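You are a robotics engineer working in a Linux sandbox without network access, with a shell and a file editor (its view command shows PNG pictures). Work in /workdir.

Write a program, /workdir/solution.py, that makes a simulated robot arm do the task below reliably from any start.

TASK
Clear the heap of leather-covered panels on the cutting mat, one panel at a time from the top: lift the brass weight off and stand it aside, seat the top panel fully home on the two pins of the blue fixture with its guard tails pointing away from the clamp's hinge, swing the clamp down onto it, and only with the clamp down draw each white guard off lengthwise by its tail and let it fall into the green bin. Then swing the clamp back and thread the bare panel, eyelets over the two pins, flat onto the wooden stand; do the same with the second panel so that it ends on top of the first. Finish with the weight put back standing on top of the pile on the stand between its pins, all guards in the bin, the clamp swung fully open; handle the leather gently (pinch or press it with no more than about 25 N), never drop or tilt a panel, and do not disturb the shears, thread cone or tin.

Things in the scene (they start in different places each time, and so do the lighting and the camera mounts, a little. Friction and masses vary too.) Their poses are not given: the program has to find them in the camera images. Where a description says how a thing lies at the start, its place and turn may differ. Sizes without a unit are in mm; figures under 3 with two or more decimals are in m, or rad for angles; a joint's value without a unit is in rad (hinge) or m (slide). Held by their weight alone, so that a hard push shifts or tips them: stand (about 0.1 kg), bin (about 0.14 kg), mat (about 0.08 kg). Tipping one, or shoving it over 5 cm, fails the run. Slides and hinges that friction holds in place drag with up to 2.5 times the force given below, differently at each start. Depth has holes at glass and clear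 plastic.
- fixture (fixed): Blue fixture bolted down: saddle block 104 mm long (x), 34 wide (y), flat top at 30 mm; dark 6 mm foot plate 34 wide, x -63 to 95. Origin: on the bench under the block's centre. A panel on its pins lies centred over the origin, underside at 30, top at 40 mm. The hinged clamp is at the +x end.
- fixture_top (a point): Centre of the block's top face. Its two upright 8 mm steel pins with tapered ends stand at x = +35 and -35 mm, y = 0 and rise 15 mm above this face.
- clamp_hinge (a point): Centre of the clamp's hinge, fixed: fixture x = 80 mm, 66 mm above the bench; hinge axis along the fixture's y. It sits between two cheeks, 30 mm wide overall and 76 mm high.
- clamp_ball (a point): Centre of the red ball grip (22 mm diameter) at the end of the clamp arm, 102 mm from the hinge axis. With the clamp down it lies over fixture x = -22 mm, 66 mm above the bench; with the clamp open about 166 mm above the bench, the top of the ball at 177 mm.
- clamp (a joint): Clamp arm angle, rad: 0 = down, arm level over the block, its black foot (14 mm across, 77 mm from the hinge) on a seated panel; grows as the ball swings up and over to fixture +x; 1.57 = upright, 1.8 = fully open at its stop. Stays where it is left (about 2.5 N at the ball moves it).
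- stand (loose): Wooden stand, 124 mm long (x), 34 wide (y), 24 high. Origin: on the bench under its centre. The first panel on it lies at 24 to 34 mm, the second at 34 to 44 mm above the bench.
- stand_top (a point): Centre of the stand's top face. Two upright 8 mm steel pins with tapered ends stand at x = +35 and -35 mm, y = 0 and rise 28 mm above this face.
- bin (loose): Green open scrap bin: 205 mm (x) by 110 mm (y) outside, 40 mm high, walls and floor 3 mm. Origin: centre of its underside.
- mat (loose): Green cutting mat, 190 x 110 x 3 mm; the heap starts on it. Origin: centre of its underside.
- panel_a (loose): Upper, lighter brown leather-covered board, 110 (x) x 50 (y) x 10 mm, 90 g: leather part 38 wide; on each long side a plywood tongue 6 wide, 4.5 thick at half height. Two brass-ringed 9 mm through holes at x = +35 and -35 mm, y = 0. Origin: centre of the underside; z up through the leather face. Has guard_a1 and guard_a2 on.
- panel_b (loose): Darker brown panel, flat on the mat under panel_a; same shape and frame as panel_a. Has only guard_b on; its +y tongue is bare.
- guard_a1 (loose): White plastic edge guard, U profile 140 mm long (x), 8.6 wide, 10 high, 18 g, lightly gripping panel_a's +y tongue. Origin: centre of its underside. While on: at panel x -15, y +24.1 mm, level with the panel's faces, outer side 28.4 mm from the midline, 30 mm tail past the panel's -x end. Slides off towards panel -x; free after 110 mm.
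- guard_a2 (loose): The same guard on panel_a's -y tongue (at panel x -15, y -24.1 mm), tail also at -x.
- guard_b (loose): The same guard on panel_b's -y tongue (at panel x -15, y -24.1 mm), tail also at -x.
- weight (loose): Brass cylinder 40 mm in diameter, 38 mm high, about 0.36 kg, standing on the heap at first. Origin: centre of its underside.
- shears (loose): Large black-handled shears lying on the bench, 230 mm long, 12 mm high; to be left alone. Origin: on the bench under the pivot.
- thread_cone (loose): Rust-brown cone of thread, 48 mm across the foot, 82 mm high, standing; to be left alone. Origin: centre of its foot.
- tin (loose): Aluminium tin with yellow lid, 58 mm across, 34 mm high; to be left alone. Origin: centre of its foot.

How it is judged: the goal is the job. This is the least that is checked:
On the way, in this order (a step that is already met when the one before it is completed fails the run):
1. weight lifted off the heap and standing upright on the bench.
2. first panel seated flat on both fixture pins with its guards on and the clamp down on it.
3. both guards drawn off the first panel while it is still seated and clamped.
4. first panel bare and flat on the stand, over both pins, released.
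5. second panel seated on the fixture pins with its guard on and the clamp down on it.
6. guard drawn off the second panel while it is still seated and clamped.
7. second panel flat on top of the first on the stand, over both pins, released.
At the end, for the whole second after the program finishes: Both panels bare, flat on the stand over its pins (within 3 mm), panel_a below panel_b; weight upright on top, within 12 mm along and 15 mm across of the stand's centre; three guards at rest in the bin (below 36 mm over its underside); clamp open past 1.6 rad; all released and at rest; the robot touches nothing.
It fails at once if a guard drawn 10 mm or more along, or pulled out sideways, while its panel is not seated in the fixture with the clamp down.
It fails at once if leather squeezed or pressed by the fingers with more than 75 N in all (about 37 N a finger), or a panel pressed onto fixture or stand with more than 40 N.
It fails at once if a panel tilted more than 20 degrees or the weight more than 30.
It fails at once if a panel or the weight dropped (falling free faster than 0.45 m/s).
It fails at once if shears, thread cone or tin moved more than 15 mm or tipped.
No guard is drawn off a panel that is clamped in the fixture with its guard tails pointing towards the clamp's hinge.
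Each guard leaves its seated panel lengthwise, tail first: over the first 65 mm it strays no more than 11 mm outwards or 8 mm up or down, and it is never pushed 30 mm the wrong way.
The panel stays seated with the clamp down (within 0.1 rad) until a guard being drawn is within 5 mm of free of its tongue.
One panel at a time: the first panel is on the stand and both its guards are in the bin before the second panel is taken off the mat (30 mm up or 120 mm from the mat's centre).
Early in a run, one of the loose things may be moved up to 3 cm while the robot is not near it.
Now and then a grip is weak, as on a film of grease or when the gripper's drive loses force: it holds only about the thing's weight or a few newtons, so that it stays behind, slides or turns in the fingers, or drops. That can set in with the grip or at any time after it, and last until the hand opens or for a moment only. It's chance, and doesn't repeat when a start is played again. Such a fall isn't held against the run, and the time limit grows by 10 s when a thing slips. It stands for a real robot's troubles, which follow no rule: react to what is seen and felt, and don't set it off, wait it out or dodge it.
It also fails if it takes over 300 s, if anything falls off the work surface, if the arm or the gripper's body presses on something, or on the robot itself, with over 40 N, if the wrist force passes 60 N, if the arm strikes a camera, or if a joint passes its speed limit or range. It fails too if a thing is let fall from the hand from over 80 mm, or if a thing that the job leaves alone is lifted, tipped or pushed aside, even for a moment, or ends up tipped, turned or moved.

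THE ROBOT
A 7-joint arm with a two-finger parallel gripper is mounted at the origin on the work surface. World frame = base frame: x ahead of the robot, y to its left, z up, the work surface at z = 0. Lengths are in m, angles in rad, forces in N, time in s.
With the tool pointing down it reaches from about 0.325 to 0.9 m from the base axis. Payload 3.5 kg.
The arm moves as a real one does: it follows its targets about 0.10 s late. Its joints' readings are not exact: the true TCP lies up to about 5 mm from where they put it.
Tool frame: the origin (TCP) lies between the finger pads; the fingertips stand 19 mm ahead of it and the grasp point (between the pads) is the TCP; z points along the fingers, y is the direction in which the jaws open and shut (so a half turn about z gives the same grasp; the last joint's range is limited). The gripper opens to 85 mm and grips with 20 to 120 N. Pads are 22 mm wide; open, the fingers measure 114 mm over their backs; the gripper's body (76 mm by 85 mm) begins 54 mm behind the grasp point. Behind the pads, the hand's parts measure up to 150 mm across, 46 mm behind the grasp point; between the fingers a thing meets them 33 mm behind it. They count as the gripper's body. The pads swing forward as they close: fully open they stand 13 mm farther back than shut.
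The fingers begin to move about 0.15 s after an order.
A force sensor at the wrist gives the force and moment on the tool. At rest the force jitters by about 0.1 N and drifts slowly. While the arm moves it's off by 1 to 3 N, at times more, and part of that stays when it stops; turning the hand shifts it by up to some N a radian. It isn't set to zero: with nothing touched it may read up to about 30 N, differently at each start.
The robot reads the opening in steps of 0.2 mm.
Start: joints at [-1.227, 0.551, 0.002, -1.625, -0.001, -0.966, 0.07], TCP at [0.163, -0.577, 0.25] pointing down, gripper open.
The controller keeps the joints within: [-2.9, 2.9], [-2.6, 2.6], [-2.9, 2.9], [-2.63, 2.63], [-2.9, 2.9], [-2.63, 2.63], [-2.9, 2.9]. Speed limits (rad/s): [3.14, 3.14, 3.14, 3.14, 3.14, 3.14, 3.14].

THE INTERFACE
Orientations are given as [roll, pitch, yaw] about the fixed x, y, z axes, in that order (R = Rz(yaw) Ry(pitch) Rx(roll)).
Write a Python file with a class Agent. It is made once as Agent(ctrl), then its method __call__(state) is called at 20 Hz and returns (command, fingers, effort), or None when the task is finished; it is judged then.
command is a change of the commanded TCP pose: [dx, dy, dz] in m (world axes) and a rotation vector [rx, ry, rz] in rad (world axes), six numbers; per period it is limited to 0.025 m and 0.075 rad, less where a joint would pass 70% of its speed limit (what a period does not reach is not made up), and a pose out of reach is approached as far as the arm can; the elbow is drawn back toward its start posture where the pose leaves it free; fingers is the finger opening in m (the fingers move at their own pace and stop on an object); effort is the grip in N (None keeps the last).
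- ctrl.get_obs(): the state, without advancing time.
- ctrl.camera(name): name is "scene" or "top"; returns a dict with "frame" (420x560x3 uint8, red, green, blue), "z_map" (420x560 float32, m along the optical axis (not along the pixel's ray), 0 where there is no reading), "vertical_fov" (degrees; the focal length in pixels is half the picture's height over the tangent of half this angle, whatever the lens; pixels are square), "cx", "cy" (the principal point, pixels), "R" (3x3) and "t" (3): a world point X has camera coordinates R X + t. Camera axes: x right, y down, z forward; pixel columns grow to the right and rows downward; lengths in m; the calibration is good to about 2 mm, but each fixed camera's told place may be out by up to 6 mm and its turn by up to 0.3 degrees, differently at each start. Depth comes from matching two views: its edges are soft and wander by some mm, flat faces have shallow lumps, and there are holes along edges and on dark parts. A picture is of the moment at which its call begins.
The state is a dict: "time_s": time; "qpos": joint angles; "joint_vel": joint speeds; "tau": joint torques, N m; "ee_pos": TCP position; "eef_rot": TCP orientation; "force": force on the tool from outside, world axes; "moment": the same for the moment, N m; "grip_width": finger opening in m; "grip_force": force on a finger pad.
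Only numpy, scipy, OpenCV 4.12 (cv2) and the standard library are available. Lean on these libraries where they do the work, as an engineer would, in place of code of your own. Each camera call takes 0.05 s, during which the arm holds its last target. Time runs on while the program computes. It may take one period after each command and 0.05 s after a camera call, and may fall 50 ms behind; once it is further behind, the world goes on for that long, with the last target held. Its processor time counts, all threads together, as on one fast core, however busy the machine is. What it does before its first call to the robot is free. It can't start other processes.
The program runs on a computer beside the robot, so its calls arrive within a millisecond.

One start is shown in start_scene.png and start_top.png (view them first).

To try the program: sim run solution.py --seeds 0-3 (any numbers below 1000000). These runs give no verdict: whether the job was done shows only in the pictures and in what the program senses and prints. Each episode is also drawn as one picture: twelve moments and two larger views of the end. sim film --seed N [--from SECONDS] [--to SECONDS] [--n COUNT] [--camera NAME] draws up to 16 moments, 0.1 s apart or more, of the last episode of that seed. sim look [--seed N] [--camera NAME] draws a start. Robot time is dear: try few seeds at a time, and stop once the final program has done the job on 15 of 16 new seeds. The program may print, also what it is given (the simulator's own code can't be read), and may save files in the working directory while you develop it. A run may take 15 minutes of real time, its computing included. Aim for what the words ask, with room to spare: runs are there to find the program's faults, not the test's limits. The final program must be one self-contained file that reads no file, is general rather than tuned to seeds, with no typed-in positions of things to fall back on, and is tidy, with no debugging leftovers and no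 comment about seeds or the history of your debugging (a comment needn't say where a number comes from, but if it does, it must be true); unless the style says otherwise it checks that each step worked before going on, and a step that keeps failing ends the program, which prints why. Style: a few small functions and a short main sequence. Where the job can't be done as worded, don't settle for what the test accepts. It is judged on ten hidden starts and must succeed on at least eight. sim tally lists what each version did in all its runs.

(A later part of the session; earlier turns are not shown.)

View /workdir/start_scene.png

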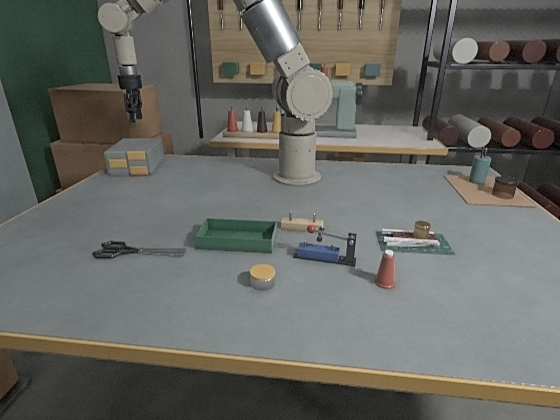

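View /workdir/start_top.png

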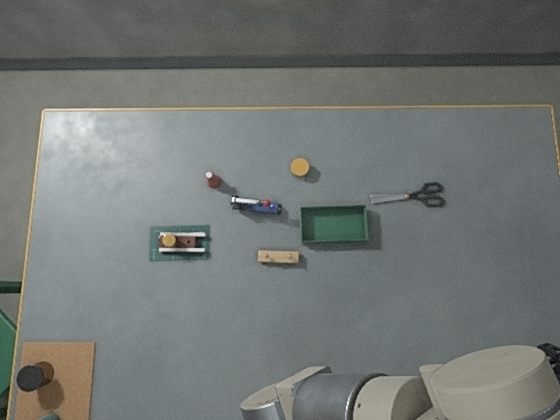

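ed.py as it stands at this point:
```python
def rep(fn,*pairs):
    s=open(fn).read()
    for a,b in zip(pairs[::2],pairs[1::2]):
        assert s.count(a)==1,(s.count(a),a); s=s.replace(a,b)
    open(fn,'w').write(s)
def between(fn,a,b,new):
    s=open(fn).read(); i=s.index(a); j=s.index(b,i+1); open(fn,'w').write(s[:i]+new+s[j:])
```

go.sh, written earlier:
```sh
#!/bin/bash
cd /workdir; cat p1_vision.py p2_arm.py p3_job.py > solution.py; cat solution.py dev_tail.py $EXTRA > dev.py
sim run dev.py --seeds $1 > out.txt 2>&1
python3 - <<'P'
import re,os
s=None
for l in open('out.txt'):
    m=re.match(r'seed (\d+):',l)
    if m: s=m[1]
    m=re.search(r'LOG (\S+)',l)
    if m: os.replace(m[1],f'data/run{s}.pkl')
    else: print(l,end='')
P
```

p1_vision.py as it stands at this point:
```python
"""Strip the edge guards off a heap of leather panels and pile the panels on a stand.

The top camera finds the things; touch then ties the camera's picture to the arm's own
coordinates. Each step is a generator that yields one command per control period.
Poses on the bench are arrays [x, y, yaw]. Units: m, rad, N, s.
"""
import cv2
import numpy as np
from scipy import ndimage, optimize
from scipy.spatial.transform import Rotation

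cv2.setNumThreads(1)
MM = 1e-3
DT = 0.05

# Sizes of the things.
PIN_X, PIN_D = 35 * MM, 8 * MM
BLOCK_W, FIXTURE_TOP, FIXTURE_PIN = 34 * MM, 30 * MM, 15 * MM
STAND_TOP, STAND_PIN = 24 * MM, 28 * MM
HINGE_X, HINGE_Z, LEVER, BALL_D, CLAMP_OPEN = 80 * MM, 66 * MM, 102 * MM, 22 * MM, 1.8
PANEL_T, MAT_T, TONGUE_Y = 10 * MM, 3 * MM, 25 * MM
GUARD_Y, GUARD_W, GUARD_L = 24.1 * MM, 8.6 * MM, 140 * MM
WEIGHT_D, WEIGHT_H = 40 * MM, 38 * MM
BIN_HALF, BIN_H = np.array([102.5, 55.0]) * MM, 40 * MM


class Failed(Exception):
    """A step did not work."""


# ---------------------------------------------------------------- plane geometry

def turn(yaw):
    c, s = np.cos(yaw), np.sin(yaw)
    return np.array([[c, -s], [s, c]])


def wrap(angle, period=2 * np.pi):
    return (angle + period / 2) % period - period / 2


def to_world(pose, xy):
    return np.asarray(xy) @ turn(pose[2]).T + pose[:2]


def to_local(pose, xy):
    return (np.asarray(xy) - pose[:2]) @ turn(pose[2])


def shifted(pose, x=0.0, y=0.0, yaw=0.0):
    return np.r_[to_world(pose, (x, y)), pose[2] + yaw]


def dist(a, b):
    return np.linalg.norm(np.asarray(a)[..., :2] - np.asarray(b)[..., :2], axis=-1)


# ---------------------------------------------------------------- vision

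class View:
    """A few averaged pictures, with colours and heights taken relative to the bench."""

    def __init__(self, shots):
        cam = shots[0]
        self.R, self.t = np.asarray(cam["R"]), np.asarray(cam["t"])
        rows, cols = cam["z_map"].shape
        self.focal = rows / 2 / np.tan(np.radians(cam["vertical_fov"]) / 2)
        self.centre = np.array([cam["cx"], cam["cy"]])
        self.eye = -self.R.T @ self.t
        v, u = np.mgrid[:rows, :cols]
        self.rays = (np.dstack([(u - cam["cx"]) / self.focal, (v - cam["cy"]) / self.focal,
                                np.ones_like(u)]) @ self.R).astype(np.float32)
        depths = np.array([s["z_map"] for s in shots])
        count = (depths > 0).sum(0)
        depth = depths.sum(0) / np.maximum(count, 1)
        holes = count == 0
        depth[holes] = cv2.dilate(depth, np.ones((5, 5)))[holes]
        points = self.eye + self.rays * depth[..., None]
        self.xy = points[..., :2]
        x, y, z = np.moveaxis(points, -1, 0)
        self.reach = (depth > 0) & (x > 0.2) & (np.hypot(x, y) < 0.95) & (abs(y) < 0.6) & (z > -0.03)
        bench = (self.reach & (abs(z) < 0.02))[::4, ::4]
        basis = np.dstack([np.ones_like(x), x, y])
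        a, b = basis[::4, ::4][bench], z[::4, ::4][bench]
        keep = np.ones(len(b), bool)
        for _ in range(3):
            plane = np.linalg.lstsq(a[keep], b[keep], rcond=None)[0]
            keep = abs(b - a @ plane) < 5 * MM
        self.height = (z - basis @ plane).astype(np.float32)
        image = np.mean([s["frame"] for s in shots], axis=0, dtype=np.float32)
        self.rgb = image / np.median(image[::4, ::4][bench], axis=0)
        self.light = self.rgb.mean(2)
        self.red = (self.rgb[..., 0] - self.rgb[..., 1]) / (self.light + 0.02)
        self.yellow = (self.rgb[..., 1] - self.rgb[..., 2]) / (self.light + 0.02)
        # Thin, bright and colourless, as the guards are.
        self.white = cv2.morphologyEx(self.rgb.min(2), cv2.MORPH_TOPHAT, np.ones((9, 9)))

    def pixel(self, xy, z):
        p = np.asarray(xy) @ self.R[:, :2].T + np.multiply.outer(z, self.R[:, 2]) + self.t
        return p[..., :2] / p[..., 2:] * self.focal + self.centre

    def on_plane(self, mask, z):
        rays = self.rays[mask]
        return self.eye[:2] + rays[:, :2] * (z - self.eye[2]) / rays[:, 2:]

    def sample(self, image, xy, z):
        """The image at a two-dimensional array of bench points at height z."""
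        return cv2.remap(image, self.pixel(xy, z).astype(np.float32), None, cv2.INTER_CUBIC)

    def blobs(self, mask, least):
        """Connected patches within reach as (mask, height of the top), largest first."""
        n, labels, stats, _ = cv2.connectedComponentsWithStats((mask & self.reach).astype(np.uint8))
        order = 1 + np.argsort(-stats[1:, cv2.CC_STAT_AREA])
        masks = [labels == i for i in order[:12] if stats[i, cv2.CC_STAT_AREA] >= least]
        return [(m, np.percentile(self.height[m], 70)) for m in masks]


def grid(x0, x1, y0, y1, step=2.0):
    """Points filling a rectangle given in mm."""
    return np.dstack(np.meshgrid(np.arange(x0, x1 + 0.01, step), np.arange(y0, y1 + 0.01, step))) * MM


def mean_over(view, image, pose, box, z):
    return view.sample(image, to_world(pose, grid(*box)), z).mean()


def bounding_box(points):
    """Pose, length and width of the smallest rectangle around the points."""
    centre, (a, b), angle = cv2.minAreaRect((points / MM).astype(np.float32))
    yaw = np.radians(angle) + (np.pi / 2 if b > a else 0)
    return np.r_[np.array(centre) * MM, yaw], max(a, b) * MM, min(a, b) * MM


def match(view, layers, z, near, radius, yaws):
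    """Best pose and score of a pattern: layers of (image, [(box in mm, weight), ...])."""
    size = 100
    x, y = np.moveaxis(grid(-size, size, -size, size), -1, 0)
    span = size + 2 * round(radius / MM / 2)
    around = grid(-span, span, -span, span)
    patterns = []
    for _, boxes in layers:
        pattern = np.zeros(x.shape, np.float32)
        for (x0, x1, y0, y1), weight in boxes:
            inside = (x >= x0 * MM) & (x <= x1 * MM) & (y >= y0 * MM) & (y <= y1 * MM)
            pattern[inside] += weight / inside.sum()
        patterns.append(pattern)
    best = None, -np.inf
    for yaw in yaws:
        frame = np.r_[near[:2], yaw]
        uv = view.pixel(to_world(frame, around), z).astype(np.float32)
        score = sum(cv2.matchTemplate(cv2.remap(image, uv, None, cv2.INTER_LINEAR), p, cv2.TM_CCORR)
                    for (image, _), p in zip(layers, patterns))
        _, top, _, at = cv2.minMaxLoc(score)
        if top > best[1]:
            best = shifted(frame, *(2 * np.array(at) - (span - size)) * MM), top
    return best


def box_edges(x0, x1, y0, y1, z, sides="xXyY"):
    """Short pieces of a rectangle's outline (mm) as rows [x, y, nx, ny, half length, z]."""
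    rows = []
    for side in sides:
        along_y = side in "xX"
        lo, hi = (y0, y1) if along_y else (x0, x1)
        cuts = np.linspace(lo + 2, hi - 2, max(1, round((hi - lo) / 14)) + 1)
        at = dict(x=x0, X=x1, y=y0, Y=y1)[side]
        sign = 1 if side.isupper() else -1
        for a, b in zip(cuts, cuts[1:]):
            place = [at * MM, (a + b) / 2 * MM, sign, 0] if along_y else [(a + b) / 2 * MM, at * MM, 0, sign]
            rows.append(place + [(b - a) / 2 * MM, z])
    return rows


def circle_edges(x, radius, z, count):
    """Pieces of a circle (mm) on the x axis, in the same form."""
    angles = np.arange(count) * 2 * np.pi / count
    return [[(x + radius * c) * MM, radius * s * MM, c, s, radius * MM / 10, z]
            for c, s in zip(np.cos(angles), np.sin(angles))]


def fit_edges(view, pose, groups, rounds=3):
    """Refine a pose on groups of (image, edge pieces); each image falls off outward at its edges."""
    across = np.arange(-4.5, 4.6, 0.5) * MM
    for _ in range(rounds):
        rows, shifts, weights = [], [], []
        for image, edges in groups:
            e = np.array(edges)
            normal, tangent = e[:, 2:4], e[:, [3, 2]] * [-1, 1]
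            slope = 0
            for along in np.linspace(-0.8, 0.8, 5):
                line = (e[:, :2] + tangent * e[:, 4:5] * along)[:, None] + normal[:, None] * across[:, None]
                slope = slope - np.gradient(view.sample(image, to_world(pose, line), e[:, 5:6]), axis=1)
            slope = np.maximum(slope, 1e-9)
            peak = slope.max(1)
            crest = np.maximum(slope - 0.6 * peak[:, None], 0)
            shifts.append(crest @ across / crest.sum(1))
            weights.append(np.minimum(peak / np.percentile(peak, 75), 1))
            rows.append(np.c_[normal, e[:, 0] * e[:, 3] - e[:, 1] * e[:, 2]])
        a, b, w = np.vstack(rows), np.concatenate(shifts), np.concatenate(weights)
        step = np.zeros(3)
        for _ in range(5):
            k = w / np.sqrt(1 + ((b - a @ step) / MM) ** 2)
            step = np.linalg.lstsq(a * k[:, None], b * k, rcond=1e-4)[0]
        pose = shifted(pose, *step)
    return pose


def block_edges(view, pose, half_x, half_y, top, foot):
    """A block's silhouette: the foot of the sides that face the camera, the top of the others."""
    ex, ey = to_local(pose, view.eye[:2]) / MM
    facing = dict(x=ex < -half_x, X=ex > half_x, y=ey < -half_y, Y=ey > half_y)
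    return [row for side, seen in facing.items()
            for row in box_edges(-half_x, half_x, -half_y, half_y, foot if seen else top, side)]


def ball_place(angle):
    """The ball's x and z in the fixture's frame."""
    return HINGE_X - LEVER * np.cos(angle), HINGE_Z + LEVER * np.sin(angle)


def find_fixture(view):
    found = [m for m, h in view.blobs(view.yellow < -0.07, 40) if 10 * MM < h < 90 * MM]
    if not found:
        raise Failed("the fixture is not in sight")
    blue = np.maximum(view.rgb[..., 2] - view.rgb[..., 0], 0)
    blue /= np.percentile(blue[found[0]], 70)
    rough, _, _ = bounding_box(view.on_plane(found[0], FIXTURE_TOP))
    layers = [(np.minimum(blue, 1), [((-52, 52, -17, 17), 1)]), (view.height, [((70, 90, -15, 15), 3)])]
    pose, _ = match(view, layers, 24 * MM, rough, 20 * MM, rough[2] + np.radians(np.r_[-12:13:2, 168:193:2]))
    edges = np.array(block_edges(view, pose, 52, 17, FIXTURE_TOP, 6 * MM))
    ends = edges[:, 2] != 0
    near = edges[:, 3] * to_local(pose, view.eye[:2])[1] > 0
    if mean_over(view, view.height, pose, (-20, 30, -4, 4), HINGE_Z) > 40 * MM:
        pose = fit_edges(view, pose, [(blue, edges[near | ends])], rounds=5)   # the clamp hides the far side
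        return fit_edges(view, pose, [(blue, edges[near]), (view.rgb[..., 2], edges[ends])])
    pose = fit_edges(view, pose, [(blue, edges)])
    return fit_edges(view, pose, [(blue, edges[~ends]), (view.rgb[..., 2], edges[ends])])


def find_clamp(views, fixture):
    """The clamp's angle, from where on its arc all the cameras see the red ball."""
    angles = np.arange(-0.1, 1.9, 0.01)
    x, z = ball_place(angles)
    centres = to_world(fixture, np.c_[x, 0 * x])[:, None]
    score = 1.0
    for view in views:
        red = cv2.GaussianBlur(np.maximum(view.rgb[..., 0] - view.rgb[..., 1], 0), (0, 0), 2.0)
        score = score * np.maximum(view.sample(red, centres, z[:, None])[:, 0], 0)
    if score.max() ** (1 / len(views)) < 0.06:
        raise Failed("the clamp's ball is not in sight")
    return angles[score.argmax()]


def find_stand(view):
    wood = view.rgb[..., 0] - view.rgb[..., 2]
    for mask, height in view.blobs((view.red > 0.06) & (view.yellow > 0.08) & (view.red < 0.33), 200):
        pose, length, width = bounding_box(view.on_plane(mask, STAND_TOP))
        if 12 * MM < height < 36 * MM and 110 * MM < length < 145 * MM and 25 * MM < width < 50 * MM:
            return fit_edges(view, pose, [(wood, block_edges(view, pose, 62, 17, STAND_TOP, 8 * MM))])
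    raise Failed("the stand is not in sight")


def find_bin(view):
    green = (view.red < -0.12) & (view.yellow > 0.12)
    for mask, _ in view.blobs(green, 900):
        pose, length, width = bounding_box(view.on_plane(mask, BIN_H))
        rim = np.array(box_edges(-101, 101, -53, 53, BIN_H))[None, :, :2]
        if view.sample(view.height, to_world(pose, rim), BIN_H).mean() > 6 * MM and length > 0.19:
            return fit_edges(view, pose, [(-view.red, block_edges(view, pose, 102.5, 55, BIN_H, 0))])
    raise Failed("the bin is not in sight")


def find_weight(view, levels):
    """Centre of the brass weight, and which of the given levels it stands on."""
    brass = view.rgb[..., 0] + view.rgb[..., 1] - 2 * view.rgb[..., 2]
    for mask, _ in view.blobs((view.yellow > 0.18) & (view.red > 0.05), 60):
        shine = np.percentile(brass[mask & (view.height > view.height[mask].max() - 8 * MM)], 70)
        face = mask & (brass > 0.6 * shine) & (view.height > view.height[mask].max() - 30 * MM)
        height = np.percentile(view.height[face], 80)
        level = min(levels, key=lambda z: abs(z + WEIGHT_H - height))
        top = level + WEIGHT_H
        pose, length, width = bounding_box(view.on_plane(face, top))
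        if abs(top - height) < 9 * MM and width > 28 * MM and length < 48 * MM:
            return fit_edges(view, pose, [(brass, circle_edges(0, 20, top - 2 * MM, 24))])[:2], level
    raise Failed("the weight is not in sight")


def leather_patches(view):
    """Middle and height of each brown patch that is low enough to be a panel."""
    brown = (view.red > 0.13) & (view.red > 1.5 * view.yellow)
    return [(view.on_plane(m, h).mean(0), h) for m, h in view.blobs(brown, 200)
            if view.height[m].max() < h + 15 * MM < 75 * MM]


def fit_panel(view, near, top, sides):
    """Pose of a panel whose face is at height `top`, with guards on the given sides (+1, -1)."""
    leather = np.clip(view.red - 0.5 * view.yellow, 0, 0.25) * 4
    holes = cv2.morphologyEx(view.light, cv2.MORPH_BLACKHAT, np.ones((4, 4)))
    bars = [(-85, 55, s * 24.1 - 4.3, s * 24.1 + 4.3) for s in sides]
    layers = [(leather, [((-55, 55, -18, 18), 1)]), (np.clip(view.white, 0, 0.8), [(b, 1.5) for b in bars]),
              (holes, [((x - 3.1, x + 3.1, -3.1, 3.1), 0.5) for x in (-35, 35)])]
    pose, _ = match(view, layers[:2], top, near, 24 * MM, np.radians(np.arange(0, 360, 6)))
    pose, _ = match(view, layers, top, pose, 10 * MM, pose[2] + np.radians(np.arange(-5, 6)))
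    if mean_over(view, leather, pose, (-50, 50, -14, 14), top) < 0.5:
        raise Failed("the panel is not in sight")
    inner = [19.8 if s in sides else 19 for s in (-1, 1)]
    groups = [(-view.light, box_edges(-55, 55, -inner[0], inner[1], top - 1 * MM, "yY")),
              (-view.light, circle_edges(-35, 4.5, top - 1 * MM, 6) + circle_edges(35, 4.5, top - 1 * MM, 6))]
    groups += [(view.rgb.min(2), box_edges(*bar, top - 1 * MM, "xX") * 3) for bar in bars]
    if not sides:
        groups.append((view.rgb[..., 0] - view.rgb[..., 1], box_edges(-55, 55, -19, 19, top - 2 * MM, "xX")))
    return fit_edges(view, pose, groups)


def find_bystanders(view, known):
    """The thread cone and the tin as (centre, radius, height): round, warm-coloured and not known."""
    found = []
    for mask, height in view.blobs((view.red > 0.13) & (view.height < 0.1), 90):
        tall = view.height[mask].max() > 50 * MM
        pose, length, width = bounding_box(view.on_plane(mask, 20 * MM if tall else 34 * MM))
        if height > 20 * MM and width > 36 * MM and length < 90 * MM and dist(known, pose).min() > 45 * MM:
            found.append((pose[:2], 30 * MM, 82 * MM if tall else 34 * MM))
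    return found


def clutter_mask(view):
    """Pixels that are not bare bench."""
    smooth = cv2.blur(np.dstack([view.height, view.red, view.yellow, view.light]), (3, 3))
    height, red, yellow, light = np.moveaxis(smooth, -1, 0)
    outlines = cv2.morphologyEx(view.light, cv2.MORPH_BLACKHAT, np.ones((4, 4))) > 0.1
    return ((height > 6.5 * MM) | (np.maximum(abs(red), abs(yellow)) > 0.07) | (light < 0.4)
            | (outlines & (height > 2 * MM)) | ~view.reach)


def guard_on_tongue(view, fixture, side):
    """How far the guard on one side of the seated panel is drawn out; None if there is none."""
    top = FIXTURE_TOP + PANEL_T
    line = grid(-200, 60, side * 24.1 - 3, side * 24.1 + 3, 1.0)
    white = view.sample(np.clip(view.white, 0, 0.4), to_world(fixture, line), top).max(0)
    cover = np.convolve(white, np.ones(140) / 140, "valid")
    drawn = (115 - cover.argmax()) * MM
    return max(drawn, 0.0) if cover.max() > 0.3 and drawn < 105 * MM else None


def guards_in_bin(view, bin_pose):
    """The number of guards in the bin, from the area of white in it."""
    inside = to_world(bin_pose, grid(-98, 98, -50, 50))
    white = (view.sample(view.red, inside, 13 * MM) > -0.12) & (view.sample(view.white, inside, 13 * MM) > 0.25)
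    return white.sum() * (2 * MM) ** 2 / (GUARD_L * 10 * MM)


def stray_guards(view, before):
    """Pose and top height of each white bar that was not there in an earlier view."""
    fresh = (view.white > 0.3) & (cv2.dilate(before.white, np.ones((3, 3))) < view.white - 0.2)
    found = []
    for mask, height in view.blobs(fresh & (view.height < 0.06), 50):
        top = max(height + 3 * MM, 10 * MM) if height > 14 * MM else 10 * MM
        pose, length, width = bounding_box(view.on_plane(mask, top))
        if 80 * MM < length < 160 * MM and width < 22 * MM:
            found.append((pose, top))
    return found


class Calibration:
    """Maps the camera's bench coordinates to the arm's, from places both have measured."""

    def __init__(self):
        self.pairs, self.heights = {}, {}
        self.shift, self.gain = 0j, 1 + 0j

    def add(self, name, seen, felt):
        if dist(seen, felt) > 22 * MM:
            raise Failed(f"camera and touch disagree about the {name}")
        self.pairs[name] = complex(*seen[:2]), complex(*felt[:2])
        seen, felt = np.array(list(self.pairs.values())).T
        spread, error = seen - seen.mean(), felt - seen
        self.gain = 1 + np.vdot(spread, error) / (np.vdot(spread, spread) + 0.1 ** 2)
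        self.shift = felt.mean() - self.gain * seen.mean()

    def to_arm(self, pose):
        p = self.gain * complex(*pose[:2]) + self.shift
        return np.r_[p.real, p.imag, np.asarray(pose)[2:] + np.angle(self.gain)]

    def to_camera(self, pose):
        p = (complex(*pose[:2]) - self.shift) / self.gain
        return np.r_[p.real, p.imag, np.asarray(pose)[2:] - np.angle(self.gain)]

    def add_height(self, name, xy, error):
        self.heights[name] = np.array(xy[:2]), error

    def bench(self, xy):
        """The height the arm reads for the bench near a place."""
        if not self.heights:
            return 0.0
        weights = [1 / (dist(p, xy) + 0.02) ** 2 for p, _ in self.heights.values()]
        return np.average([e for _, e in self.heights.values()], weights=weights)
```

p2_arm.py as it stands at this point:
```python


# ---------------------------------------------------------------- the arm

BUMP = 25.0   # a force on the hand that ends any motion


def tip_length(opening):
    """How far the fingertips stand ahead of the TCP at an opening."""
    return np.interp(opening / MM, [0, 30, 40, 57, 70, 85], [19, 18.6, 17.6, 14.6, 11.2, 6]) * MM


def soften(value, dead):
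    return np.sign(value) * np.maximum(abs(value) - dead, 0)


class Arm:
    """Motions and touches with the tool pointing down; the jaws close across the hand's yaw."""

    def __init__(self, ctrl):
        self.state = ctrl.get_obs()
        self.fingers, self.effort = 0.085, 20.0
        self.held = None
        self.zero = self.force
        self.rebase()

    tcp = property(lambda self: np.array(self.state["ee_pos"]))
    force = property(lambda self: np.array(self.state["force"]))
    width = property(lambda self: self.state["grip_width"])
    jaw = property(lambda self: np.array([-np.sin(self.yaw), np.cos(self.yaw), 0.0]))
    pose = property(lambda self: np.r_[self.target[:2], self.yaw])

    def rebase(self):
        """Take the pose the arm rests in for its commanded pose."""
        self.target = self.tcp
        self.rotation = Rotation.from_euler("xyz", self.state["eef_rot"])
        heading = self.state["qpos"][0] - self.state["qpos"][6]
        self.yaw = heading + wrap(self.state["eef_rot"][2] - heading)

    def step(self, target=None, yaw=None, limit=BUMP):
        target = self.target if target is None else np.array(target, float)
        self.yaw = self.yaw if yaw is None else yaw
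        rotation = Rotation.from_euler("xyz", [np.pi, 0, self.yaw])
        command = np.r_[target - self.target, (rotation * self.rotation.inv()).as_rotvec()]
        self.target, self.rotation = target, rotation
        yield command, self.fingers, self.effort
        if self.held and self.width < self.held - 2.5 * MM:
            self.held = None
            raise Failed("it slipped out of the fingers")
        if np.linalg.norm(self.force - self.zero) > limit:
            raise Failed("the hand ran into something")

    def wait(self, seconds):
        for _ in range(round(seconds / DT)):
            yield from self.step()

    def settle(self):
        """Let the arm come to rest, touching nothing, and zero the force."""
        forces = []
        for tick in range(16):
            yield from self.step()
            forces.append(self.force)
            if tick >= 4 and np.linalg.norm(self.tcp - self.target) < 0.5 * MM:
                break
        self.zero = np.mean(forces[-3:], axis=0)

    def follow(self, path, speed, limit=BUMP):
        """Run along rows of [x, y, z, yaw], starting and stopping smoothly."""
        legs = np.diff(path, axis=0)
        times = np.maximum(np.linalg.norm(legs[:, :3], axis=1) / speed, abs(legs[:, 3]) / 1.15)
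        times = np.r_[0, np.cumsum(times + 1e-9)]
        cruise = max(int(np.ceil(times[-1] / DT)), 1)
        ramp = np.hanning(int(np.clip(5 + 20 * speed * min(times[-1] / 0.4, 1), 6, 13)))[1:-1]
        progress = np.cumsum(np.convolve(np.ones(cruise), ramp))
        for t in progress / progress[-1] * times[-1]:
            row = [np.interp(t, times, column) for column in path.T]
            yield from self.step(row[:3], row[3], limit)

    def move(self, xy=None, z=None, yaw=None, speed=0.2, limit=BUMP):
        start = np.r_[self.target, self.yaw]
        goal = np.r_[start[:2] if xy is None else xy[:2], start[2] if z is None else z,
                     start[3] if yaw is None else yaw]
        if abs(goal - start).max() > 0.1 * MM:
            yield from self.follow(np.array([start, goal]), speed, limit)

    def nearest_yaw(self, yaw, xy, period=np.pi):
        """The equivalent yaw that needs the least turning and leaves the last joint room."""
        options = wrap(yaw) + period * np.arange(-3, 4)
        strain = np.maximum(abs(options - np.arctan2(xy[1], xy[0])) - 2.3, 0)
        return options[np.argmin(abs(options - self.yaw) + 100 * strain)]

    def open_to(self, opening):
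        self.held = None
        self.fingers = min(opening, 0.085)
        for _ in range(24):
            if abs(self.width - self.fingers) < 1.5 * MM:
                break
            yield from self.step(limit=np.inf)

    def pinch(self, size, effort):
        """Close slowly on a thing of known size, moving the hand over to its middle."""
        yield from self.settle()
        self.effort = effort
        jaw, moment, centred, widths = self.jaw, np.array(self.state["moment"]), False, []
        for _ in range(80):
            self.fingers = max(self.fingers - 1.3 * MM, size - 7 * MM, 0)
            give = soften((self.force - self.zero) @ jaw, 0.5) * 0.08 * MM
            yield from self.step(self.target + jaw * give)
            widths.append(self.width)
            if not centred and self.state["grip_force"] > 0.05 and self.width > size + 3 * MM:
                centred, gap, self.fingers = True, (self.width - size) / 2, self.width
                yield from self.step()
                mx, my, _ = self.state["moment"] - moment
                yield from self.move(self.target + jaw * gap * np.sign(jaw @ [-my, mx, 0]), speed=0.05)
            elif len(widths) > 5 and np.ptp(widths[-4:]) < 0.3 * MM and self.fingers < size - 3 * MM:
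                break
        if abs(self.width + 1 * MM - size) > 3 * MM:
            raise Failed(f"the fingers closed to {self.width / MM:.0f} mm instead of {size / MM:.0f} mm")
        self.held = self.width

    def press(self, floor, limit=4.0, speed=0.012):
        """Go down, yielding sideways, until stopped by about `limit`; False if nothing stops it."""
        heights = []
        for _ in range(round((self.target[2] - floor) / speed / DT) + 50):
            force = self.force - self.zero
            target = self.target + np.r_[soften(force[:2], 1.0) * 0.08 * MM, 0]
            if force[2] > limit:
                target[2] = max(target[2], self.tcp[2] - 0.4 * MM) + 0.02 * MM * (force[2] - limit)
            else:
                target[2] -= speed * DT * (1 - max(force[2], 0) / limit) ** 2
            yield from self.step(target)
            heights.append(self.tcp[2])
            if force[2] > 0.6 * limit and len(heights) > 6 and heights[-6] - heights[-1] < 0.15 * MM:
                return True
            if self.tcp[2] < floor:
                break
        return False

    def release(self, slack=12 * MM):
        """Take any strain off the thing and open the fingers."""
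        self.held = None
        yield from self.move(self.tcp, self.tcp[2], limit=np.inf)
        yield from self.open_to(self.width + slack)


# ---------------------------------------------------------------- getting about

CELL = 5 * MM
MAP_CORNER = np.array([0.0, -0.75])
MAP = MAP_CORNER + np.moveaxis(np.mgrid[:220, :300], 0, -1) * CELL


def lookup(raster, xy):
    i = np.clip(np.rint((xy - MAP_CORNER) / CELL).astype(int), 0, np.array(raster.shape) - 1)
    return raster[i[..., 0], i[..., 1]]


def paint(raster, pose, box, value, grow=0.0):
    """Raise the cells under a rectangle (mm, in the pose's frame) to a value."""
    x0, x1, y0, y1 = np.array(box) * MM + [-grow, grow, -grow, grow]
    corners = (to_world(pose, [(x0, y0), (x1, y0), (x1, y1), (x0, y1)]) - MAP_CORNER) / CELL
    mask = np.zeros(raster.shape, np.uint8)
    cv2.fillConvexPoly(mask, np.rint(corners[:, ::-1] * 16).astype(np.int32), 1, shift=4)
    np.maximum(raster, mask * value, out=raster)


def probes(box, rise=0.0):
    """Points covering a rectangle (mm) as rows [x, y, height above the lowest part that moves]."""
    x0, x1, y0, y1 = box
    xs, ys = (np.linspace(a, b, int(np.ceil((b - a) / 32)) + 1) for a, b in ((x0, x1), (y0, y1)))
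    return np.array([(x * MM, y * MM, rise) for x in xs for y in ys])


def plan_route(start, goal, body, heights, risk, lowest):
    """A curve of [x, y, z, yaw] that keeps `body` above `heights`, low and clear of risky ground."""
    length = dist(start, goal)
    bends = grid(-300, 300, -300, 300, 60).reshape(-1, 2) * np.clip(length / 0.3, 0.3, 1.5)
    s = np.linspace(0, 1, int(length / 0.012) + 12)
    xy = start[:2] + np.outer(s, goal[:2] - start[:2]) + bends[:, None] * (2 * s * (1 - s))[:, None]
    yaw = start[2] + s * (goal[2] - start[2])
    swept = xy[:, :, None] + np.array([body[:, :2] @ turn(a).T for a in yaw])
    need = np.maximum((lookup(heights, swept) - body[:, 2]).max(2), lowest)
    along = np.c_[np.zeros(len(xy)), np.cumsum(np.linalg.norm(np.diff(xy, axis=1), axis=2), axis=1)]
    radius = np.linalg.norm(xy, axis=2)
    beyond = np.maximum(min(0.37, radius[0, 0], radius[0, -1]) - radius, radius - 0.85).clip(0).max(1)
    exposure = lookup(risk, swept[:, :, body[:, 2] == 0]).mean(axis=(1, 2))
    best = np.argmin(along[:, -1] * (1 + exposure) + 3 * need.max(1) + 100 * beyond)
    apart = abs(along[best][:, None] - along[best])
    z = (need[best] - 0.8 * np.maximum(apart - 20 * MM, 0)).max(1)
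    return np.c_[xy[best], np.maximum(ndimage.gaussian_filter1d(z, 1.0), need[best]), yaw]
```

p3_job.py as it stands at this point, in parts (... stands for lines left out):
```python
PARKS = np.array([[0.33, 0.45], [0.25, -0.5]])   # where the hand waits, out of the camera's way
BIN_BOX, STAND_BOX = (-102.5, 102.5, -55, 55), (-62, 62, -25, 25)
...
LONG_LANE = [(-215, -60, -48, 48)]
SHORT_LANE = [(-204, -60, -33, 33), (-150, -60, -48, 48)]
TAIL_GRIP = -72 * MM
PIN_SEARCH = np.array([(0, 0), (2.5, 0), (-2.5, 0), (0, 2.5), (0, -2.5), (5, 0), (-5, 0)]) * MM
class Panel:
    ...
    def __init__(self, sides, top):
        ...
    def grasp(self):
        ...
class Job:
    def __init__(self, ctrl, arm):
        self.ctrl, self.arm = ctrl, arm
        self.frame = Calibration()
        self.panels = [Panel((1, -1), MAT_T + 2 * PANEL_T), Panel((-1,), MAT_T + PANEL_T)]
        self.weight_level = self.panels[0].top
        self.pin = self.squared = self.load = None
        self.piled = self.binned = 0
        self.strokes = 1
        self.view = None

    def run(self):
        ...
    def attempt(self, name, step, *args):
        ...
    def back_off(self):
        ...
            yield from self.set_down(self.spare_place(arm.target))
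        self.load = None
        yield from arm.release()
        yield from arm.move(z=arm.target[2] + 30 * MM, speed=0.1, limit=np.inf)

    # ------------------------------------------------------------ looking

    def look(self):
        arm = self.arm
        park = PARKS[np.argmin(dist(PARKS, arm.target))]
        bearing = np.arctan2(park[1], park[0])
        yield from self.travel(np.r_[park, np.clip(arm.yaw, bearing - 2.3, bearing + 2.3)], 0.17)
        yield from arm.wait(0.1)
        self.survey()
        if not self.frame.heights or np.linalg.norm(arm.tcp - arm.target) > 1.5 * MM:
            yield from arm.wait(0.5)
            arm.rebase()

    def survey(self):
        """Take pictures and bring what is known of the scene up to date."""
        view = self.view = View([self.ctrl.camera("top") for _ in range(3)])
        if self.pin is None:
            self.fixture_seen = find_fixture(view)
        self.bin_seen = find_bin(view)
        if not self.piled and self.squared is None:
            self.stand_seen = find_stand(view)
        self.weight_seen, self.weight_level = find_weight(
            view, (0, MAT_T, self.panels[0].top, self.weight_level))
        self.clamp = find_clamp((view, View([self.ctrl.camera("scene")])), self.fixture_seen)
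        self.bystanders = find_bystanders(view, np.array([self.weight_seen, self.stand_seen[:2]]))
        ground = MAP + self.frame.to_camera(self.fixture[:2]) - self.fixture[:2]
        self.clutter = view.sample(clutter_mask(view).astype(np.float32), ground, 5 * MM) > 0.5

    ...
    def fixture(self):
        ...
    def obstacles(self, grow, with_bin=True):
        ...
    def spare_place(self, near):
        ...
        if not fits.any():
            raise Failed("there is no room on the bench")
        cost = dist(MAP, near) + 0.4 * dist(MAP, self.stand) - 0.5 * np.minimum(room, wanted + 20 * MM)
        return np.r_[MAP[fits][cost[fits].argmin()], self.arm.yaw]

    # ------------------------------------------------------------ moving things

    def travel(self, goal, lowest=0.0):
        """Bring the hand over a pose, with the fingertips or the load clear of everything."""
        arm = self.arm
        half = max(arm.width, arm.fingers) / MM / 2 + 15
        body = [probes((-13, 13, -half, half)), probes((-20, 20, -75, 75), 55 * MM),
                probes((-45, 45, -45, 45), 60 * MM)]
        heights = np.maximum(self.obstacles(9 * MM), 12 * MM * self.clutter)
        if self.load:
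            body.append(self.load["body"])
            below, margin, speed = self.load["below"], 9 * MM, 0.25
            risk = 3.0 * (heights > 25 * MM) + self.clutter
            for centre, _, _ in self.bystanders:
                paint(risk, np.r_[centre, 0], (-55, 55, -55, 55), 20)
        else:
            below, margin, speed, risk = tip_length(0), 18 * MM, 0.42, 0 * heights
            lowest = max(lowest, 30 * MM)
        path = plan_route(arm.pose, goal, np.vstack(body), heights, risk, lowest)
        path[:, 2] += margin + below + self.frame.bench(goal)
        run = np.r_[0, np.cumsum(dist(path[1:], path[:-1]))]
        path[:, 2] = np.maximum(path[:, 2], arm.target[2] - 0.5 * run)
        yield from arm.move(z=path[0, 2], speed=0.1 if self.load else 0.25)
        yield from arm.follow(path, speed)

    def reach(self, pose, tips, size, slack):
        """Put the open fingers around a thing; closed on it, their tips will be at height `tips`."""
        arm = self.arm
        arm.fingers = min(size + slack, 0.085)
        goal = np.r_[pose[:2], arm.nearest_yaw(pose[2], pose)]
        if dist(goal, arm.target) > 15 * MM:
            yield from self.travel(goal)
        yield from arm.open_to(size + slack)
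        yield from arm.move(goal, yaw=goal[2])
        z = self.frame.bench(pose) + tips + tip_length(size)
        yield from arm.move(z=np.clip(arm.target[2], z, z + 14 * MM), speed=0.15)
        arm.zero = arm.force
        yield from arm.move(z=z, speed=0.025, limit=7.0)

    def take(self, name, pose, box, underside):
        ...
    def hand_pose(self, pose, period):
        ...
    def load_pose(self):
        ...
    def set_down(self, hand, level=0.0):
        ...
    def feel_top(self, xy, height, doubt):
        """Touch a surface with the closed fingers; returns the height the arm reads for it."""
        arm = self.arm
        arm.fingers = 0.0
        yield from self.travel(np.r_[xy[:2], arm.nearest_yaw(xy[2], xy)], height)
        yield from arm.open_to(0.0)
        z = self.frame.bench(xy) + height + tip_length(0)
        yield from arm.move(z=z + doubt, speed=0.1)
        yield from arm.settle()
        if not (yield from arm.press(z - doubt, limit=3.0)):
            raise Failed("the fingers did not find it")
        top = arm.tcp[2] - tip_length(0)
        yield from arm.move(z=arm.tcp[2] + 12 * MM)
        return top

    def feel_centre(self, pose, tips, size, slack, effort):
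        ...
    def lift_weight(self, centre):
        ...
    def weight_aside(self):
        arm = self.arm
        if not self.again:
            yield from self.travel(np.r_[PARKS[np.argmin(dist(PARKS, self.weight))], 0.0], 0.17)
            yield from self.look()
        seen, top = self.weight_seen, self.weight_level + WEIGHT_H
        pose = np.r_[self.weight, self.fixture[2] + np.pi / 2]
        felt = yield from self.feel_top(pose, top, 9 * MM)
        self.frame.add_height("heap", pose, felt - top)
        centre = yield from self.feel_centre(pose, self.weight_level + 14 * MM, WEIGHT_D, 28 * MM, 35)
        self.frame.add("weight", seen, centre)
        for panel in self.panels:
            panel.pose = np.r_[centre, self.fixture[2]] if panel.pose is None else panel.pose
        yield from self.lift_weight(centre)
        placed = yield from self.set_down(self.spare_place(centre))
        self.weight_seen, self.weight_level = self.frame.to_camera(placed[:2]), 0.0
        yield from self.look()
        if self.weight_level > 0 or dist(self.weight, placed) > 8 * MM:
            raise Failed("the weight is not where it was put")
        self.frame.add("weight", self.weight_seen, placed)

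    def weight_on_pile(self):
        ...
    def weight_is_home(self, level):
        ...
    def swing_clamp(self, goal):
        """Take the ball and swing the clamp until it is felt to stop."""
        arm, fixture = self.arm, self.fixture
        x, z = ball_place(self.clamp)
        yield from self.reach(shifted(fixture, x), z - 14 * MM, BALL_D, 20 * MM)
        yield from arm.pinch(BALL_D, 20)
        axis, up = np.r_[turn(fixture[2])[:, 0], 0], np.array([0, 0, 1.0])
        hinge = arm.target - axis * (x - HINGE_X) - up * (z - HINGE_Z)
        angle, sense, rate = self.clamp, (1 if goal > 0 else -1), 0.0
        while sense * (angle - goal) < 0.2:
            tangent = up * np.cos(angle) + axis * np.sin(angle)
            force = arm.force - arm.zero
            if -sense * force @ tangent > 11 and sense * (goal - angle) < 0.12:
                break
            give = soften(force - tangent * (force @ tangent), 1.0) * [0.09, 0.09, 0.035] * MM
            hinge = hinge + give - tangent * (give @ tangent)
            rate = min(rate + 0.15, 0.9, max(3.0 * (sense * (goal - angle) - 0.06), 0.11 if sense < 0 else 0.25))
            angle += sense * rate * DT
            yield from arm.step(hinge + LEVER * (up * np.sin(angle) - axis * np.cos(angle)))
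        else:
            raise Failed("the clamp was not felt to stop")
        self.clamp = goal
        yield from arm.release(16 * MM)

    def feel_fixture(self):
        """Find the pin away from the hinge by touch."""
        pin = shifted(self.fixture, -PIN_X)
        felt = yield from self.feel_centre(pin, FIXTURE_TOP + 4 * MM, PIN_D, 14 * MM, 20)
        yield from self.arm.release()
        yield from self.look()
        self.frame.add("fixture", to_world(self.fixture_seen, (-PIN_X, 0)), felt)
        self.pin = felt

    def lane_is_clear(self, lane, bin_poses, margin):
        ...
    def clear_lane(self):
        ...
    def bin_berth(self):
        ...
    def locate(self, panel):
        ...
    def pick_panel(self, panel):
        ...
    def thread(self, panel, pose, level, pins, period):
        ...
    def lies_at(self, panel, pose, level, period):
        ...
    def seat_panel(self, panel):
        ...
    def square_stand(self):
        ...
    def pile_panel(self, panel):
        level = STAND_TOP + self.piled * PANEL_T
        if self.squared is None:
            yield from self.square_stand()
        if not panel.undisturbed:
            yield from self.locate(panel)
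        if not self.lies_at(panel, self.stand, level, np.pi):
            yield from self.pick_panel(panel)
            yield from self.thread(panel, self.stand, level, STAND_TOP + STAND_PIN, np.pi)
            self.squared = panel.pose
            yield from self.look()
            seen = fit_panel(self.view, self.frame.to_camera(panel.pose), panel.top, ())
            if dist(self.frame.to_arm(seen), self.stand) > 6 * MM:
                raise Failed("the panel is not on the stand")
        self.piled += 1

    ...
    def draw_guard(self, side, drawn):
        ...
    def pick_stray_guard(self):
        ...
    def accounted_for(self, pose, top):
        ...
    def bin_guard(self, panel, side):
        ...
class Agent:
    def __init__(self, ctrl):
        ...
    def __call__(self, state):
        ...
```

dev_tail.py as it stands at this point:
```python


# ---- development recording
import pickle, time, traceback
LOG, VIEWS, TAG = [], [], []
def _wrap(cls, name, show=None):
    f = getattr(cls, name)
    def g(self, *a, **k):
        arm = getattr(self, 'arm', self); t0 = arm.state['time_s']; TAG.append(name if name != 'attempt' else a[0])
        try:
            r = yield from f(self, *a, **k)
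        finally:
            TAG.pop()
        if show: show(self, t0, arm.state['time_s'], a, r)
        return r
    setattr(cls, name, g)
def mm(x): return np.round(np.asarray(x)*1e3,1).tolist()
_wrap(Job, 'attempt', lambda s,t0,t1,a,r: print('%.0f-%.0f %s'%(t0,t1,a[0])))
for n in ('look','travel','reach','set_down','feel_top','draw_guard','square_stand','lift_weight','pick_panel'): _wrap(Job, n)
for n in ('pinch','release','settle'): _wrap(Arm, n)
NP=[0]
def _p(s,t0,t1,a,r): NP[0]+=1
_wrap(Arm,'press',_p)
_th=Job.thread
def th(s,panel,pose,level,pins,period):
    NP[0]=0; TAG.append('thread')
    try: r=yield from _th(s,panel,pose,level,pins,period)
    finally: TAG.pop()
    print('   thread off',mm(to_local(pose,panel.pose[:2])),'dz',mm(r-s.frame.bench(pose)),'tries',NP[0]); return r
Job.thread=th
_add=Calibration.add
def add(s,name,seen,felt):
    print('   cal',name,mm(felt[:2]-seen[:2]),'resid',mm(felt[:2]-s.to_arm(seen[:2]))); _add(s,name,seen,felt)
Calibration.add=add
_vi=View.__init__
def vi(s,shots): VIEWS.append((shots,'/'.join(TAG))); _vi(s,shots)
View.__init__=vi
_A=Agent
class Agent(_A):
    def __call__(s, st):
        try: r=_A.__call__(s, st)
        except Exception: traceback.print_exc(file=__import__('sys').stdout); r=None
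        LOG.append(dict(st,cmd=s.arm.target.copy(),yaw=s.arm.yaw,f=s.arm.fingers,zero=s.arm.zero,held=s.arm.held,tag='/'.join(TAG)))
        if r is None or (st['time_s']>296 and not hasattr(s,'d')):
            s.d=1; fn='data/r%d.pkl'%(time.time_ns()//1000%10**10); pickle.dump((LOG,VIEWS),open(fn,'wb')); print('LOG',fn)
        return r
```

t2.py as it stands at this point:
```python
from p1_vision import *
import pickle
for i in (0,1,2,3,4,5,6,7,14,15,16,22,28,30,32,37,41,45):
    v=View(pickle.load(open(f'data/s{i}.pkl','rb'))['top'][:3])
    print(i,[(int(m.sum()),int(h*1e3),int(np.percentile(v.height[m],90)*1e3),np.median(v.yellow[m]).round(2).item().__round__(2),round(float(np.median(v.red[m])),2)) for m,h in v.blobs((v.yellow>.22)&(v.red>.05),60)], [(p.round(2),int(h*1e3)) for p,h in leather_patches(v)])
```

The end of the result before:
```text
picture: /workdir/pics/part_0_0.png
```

```bash
cd /workdir; python3 - <<'E'
from ed import *
rep('p1_vision.py','''    def __init__(self, shots):
        cam = shots[0]
        self.R, self.t = np.asarray(cam["R"]), np.asarray(cam["t"])
''','''    def __init__(self, shots, mount=None):
        cam = shots[0]
        self.R, self.t = mount or (np.asarray(cam["R"]), np.asarray(cam["t"]))
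''','''        self.xy = points[..., :2]
''','','''        self.height = (z - basis @ plane)''','''        self.plane = plane
        self.height = (z - basis @ plane)''',
'''    def pixel(self, xy, z):''','''    def levelled(self):
        """The camera's R and t, corrected so that the bench comes out level and at height zero."""
        level, slope_x, slope_y = self.plane
        R = self.R @ Rotation.from_rotvec([slope_y, -slope_x, 0]).as_matrix()
        return R, -R @ (self.eye - [0, 0, level + self.plane[1:] @ self.eye[:2]])

    def pixel(self, xy, z):''')
rep('p2_arm.py','''        forces = []
        for tick in range(16):
            yield from self.step()
            forces.append(self.force)
            if tick >= 4 and np.linalg.norm(self.tcp - self.target) < 0.5 * MM:
                break
''','''        forces, places = [], []
        for tick in range(16):
            yield from self.step()
            forces.append(self.force)
            places.append(self.tcp)
            if tick >= 4 and np.ptp(places[-3:], axis=0).max() < 0.25 * MM:
                break
''')
rep('p3_job.py','''        self.view = None
''','''        self.mounts = {name: View([ctrl.camera(name)]).levelled() for name in ("top", "scene")}
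''',
'''View([self.ctrl.camera("top") for _ in range(3)])''','''self.photograph("top", 3)''',
'''View([self.ctrl.camera("scene")])), self''','''self.photograph("scene", 1)), self''',
'''    def survey(self):''','''    def photograph(self, name, count):
        return View([self.ctrl.camera(name) for _ in range(count)], self.mounts[name])

    def survey(self):''',
'def travel(self, goal, lowest=0.0):','def travel(self, goal, lowest=0.0, opening=None):',
'''        half = max(arm.width, arm.fingers) / MM / 2 + 15''','''        half = max(arm.width, opening or 0) / MM / 2 + 15''',
'''        yield from arm.follow(path, speed)
''','''        if opening is not None:
            arm.fingers = opening
        yield from arm.follow(path, speed)
''',
'''        arm.fingers = min(size + slack, 0.085)
        goal =''','''        goal =''',
'''        if dist(goal, arm.target) > 15 * MM:
            yield from self.travel(goal)
''','''        if dist(goal, arm.target) > 15 * MM or arm.width > 1 * MM:
            yield from self.travel(goal, opening=size + slack)
''',
'''        arm.fingers = 0.0
        yield from self.travel(np.r_[xy[:2], arm.nearest_yaw(xy[2], xy)], height)''','''        yield from self.travel(np.r_[xy[:2], arm.nearest_yaw(xy[2], xy)], height, opening=0.0)''',
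'z - 14 * MM, BALL_D','z - 16 * MM, BALL_D','arm.pinch(BALL_D, 20)','arm.pinch(BALL_D, 25)',
'''        if not self.frame.heights or np.linalg.norm(arm.tcp - arm.target) > 1.5 * MM:
            yield from arm.wait(0.5)
''','''        yield from arm.step()
        if not self.frame.heights or np.linalg.norm(arm.tcp - arm.target) > 2 * MM:
            yield from arm.wait(0.6)
''',
'''            yield from self.travel(np.r_[PARKS[np.argmin(dist(PARKS, self.weight))], 0.0], 0.17)
            yield from self.look()''','''            yield from self.look(self.weight)''',
'''    def look(self):
        arm = self.arm
        park = PARKS[np.argmin(dist(PARKS, arm.target))]''','''    def look(self, near=None):
        """Take the arm out of the picture, on the side of the hand or of a given place, and survey."""
        arm = self.arm
        park = PARKS[np.argmin(dist(PARKS, arm.target if near is None else near))]''',
'''        yield from self.arm.release()
        yield from self.look()
        self.frame.add("fixture"''','''        yield from self.arm.release()
        yield from self.look(self.panels[0].pose)
        self.frame.add("fixture"''',
'''            self.squared = panel.pose
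            yield from self.look()''','''            self.squared = panel.pose
            yield from self.look(self.weight if self.piled else self.panels[1].pose)''')
between('p3_job.py','        angle, sense, rate = self.clamp','        self.clamp = goal','''        angle, sense, rate, drags = self.clamp, (1 if goal > 0 else -1), 0.0, [6.0]
        while sense * (angle - goal) < 0.3:
            actual = np.arctan2((arm.tcp - hinge) @ up, (hinge - arm.tcp) @ axis)
            tangent = up * np.cos(actual) + axis * np.sin(actual)
            force = arm.force - arm.zero
            resistance, left = -sense * force @ tangent, sense * (goal - actual)
            if left > 0.12:
                drags.append(resistance)
            elif resistance > np.clip(np.median(drags[-5:]), 3, 9) + 5:
                break
            give = soften(force - tangent * (force @ tangent), 1.0) * [0.09, 0.09, 0.035] * MM
            hinge = hinge + give - tangent * (give @ tangent)
            rate = min(rate + 0.15, 0.9, max(2.5 * (left - 0.1), 0.11 if sense < 0 else 0.25))
            angle += sense * rate * DT
            yield from arm.step(hinge + LEVER * (up * np.sin(angle) - axis * np.cos(angle)))
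        else:
            raise Failed("the clamp was not felt to stop")
''')
rep('dev_tail.py',"def vi(s,shots): VIEWS.append((shots,'/'.join(TAG))); _vi(s,shots)","def vi(s,shots,mount=None):\n    if mount: VIEWS.append(([dict(c,R=mount[0],t=mount[1]) for c in shots],'/'.join(TAG)))\n    _vi(s,shots,mount)")
import pickle
from p1_vision import *
for i in range(4):
  for n in ('top','scene'):
    d=pickle.load(open(f'data/s{i}.pkl','rb'))[n]; v=View(d[:1]); print((v.plane/MM).round(1),(View(d[1:3],v.levelled()).plane/MM).round(1))
E
time ./go.sh 0
```

```text
[-6.3 -0.4  1. ] [ 0.1 -0.4  0.3]
[10.7 -6.2  3. ] [-0.6  0.7  0.3]
[ 1.5 -1.5  4.2] [ 0.1 -0.4 -0. ]
[ 0.4 -1.7  1.2] [-0.3  0.4  0.4]
[6.2 2.1 0.3] [ 0.1  0.3 -0.4]
[ 0.1 -2.3  4.5] [ 0.4 -0.5 -0.6]
[ 5.8 -0.5 -3.1] [ 0.1  0.  -0.4]
[ 2.2 -0.6 -1.9] [ 0.1 -0.1  0.1]
seed 0: ran (66.87 s, 0.42 s of it while the program computed)
  peaks (forces smoothed over 0.04 s; joint_speed as a share of its limit): {'wrist_N': 24.51, 'joint_speed': 0.47}
  printed:
       cal weight [-4.1, 1.2] resid [-4.1, 1.2]
    19 s, standing the weight aside: the hand ran into something
    29 s, standing the weight aside: the hand ran into something
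    36 s, standing the weight aside: the hand ran into something
    43 s, standing the weight aside: the hand ran into something
       cal weight [-3.2, 1.3] resid [1.0, 0.1]
    65 s, standing the weight aside: the weight is not where it was put
    Giving up: standing the weight aside keeps failing: the weight is not where it was put
seed 0 drawn, picture: /workdir/pics/film_22_0.png
1 run

real	2m12.316s
user	0m0.504s
sys	0m0.078s
```

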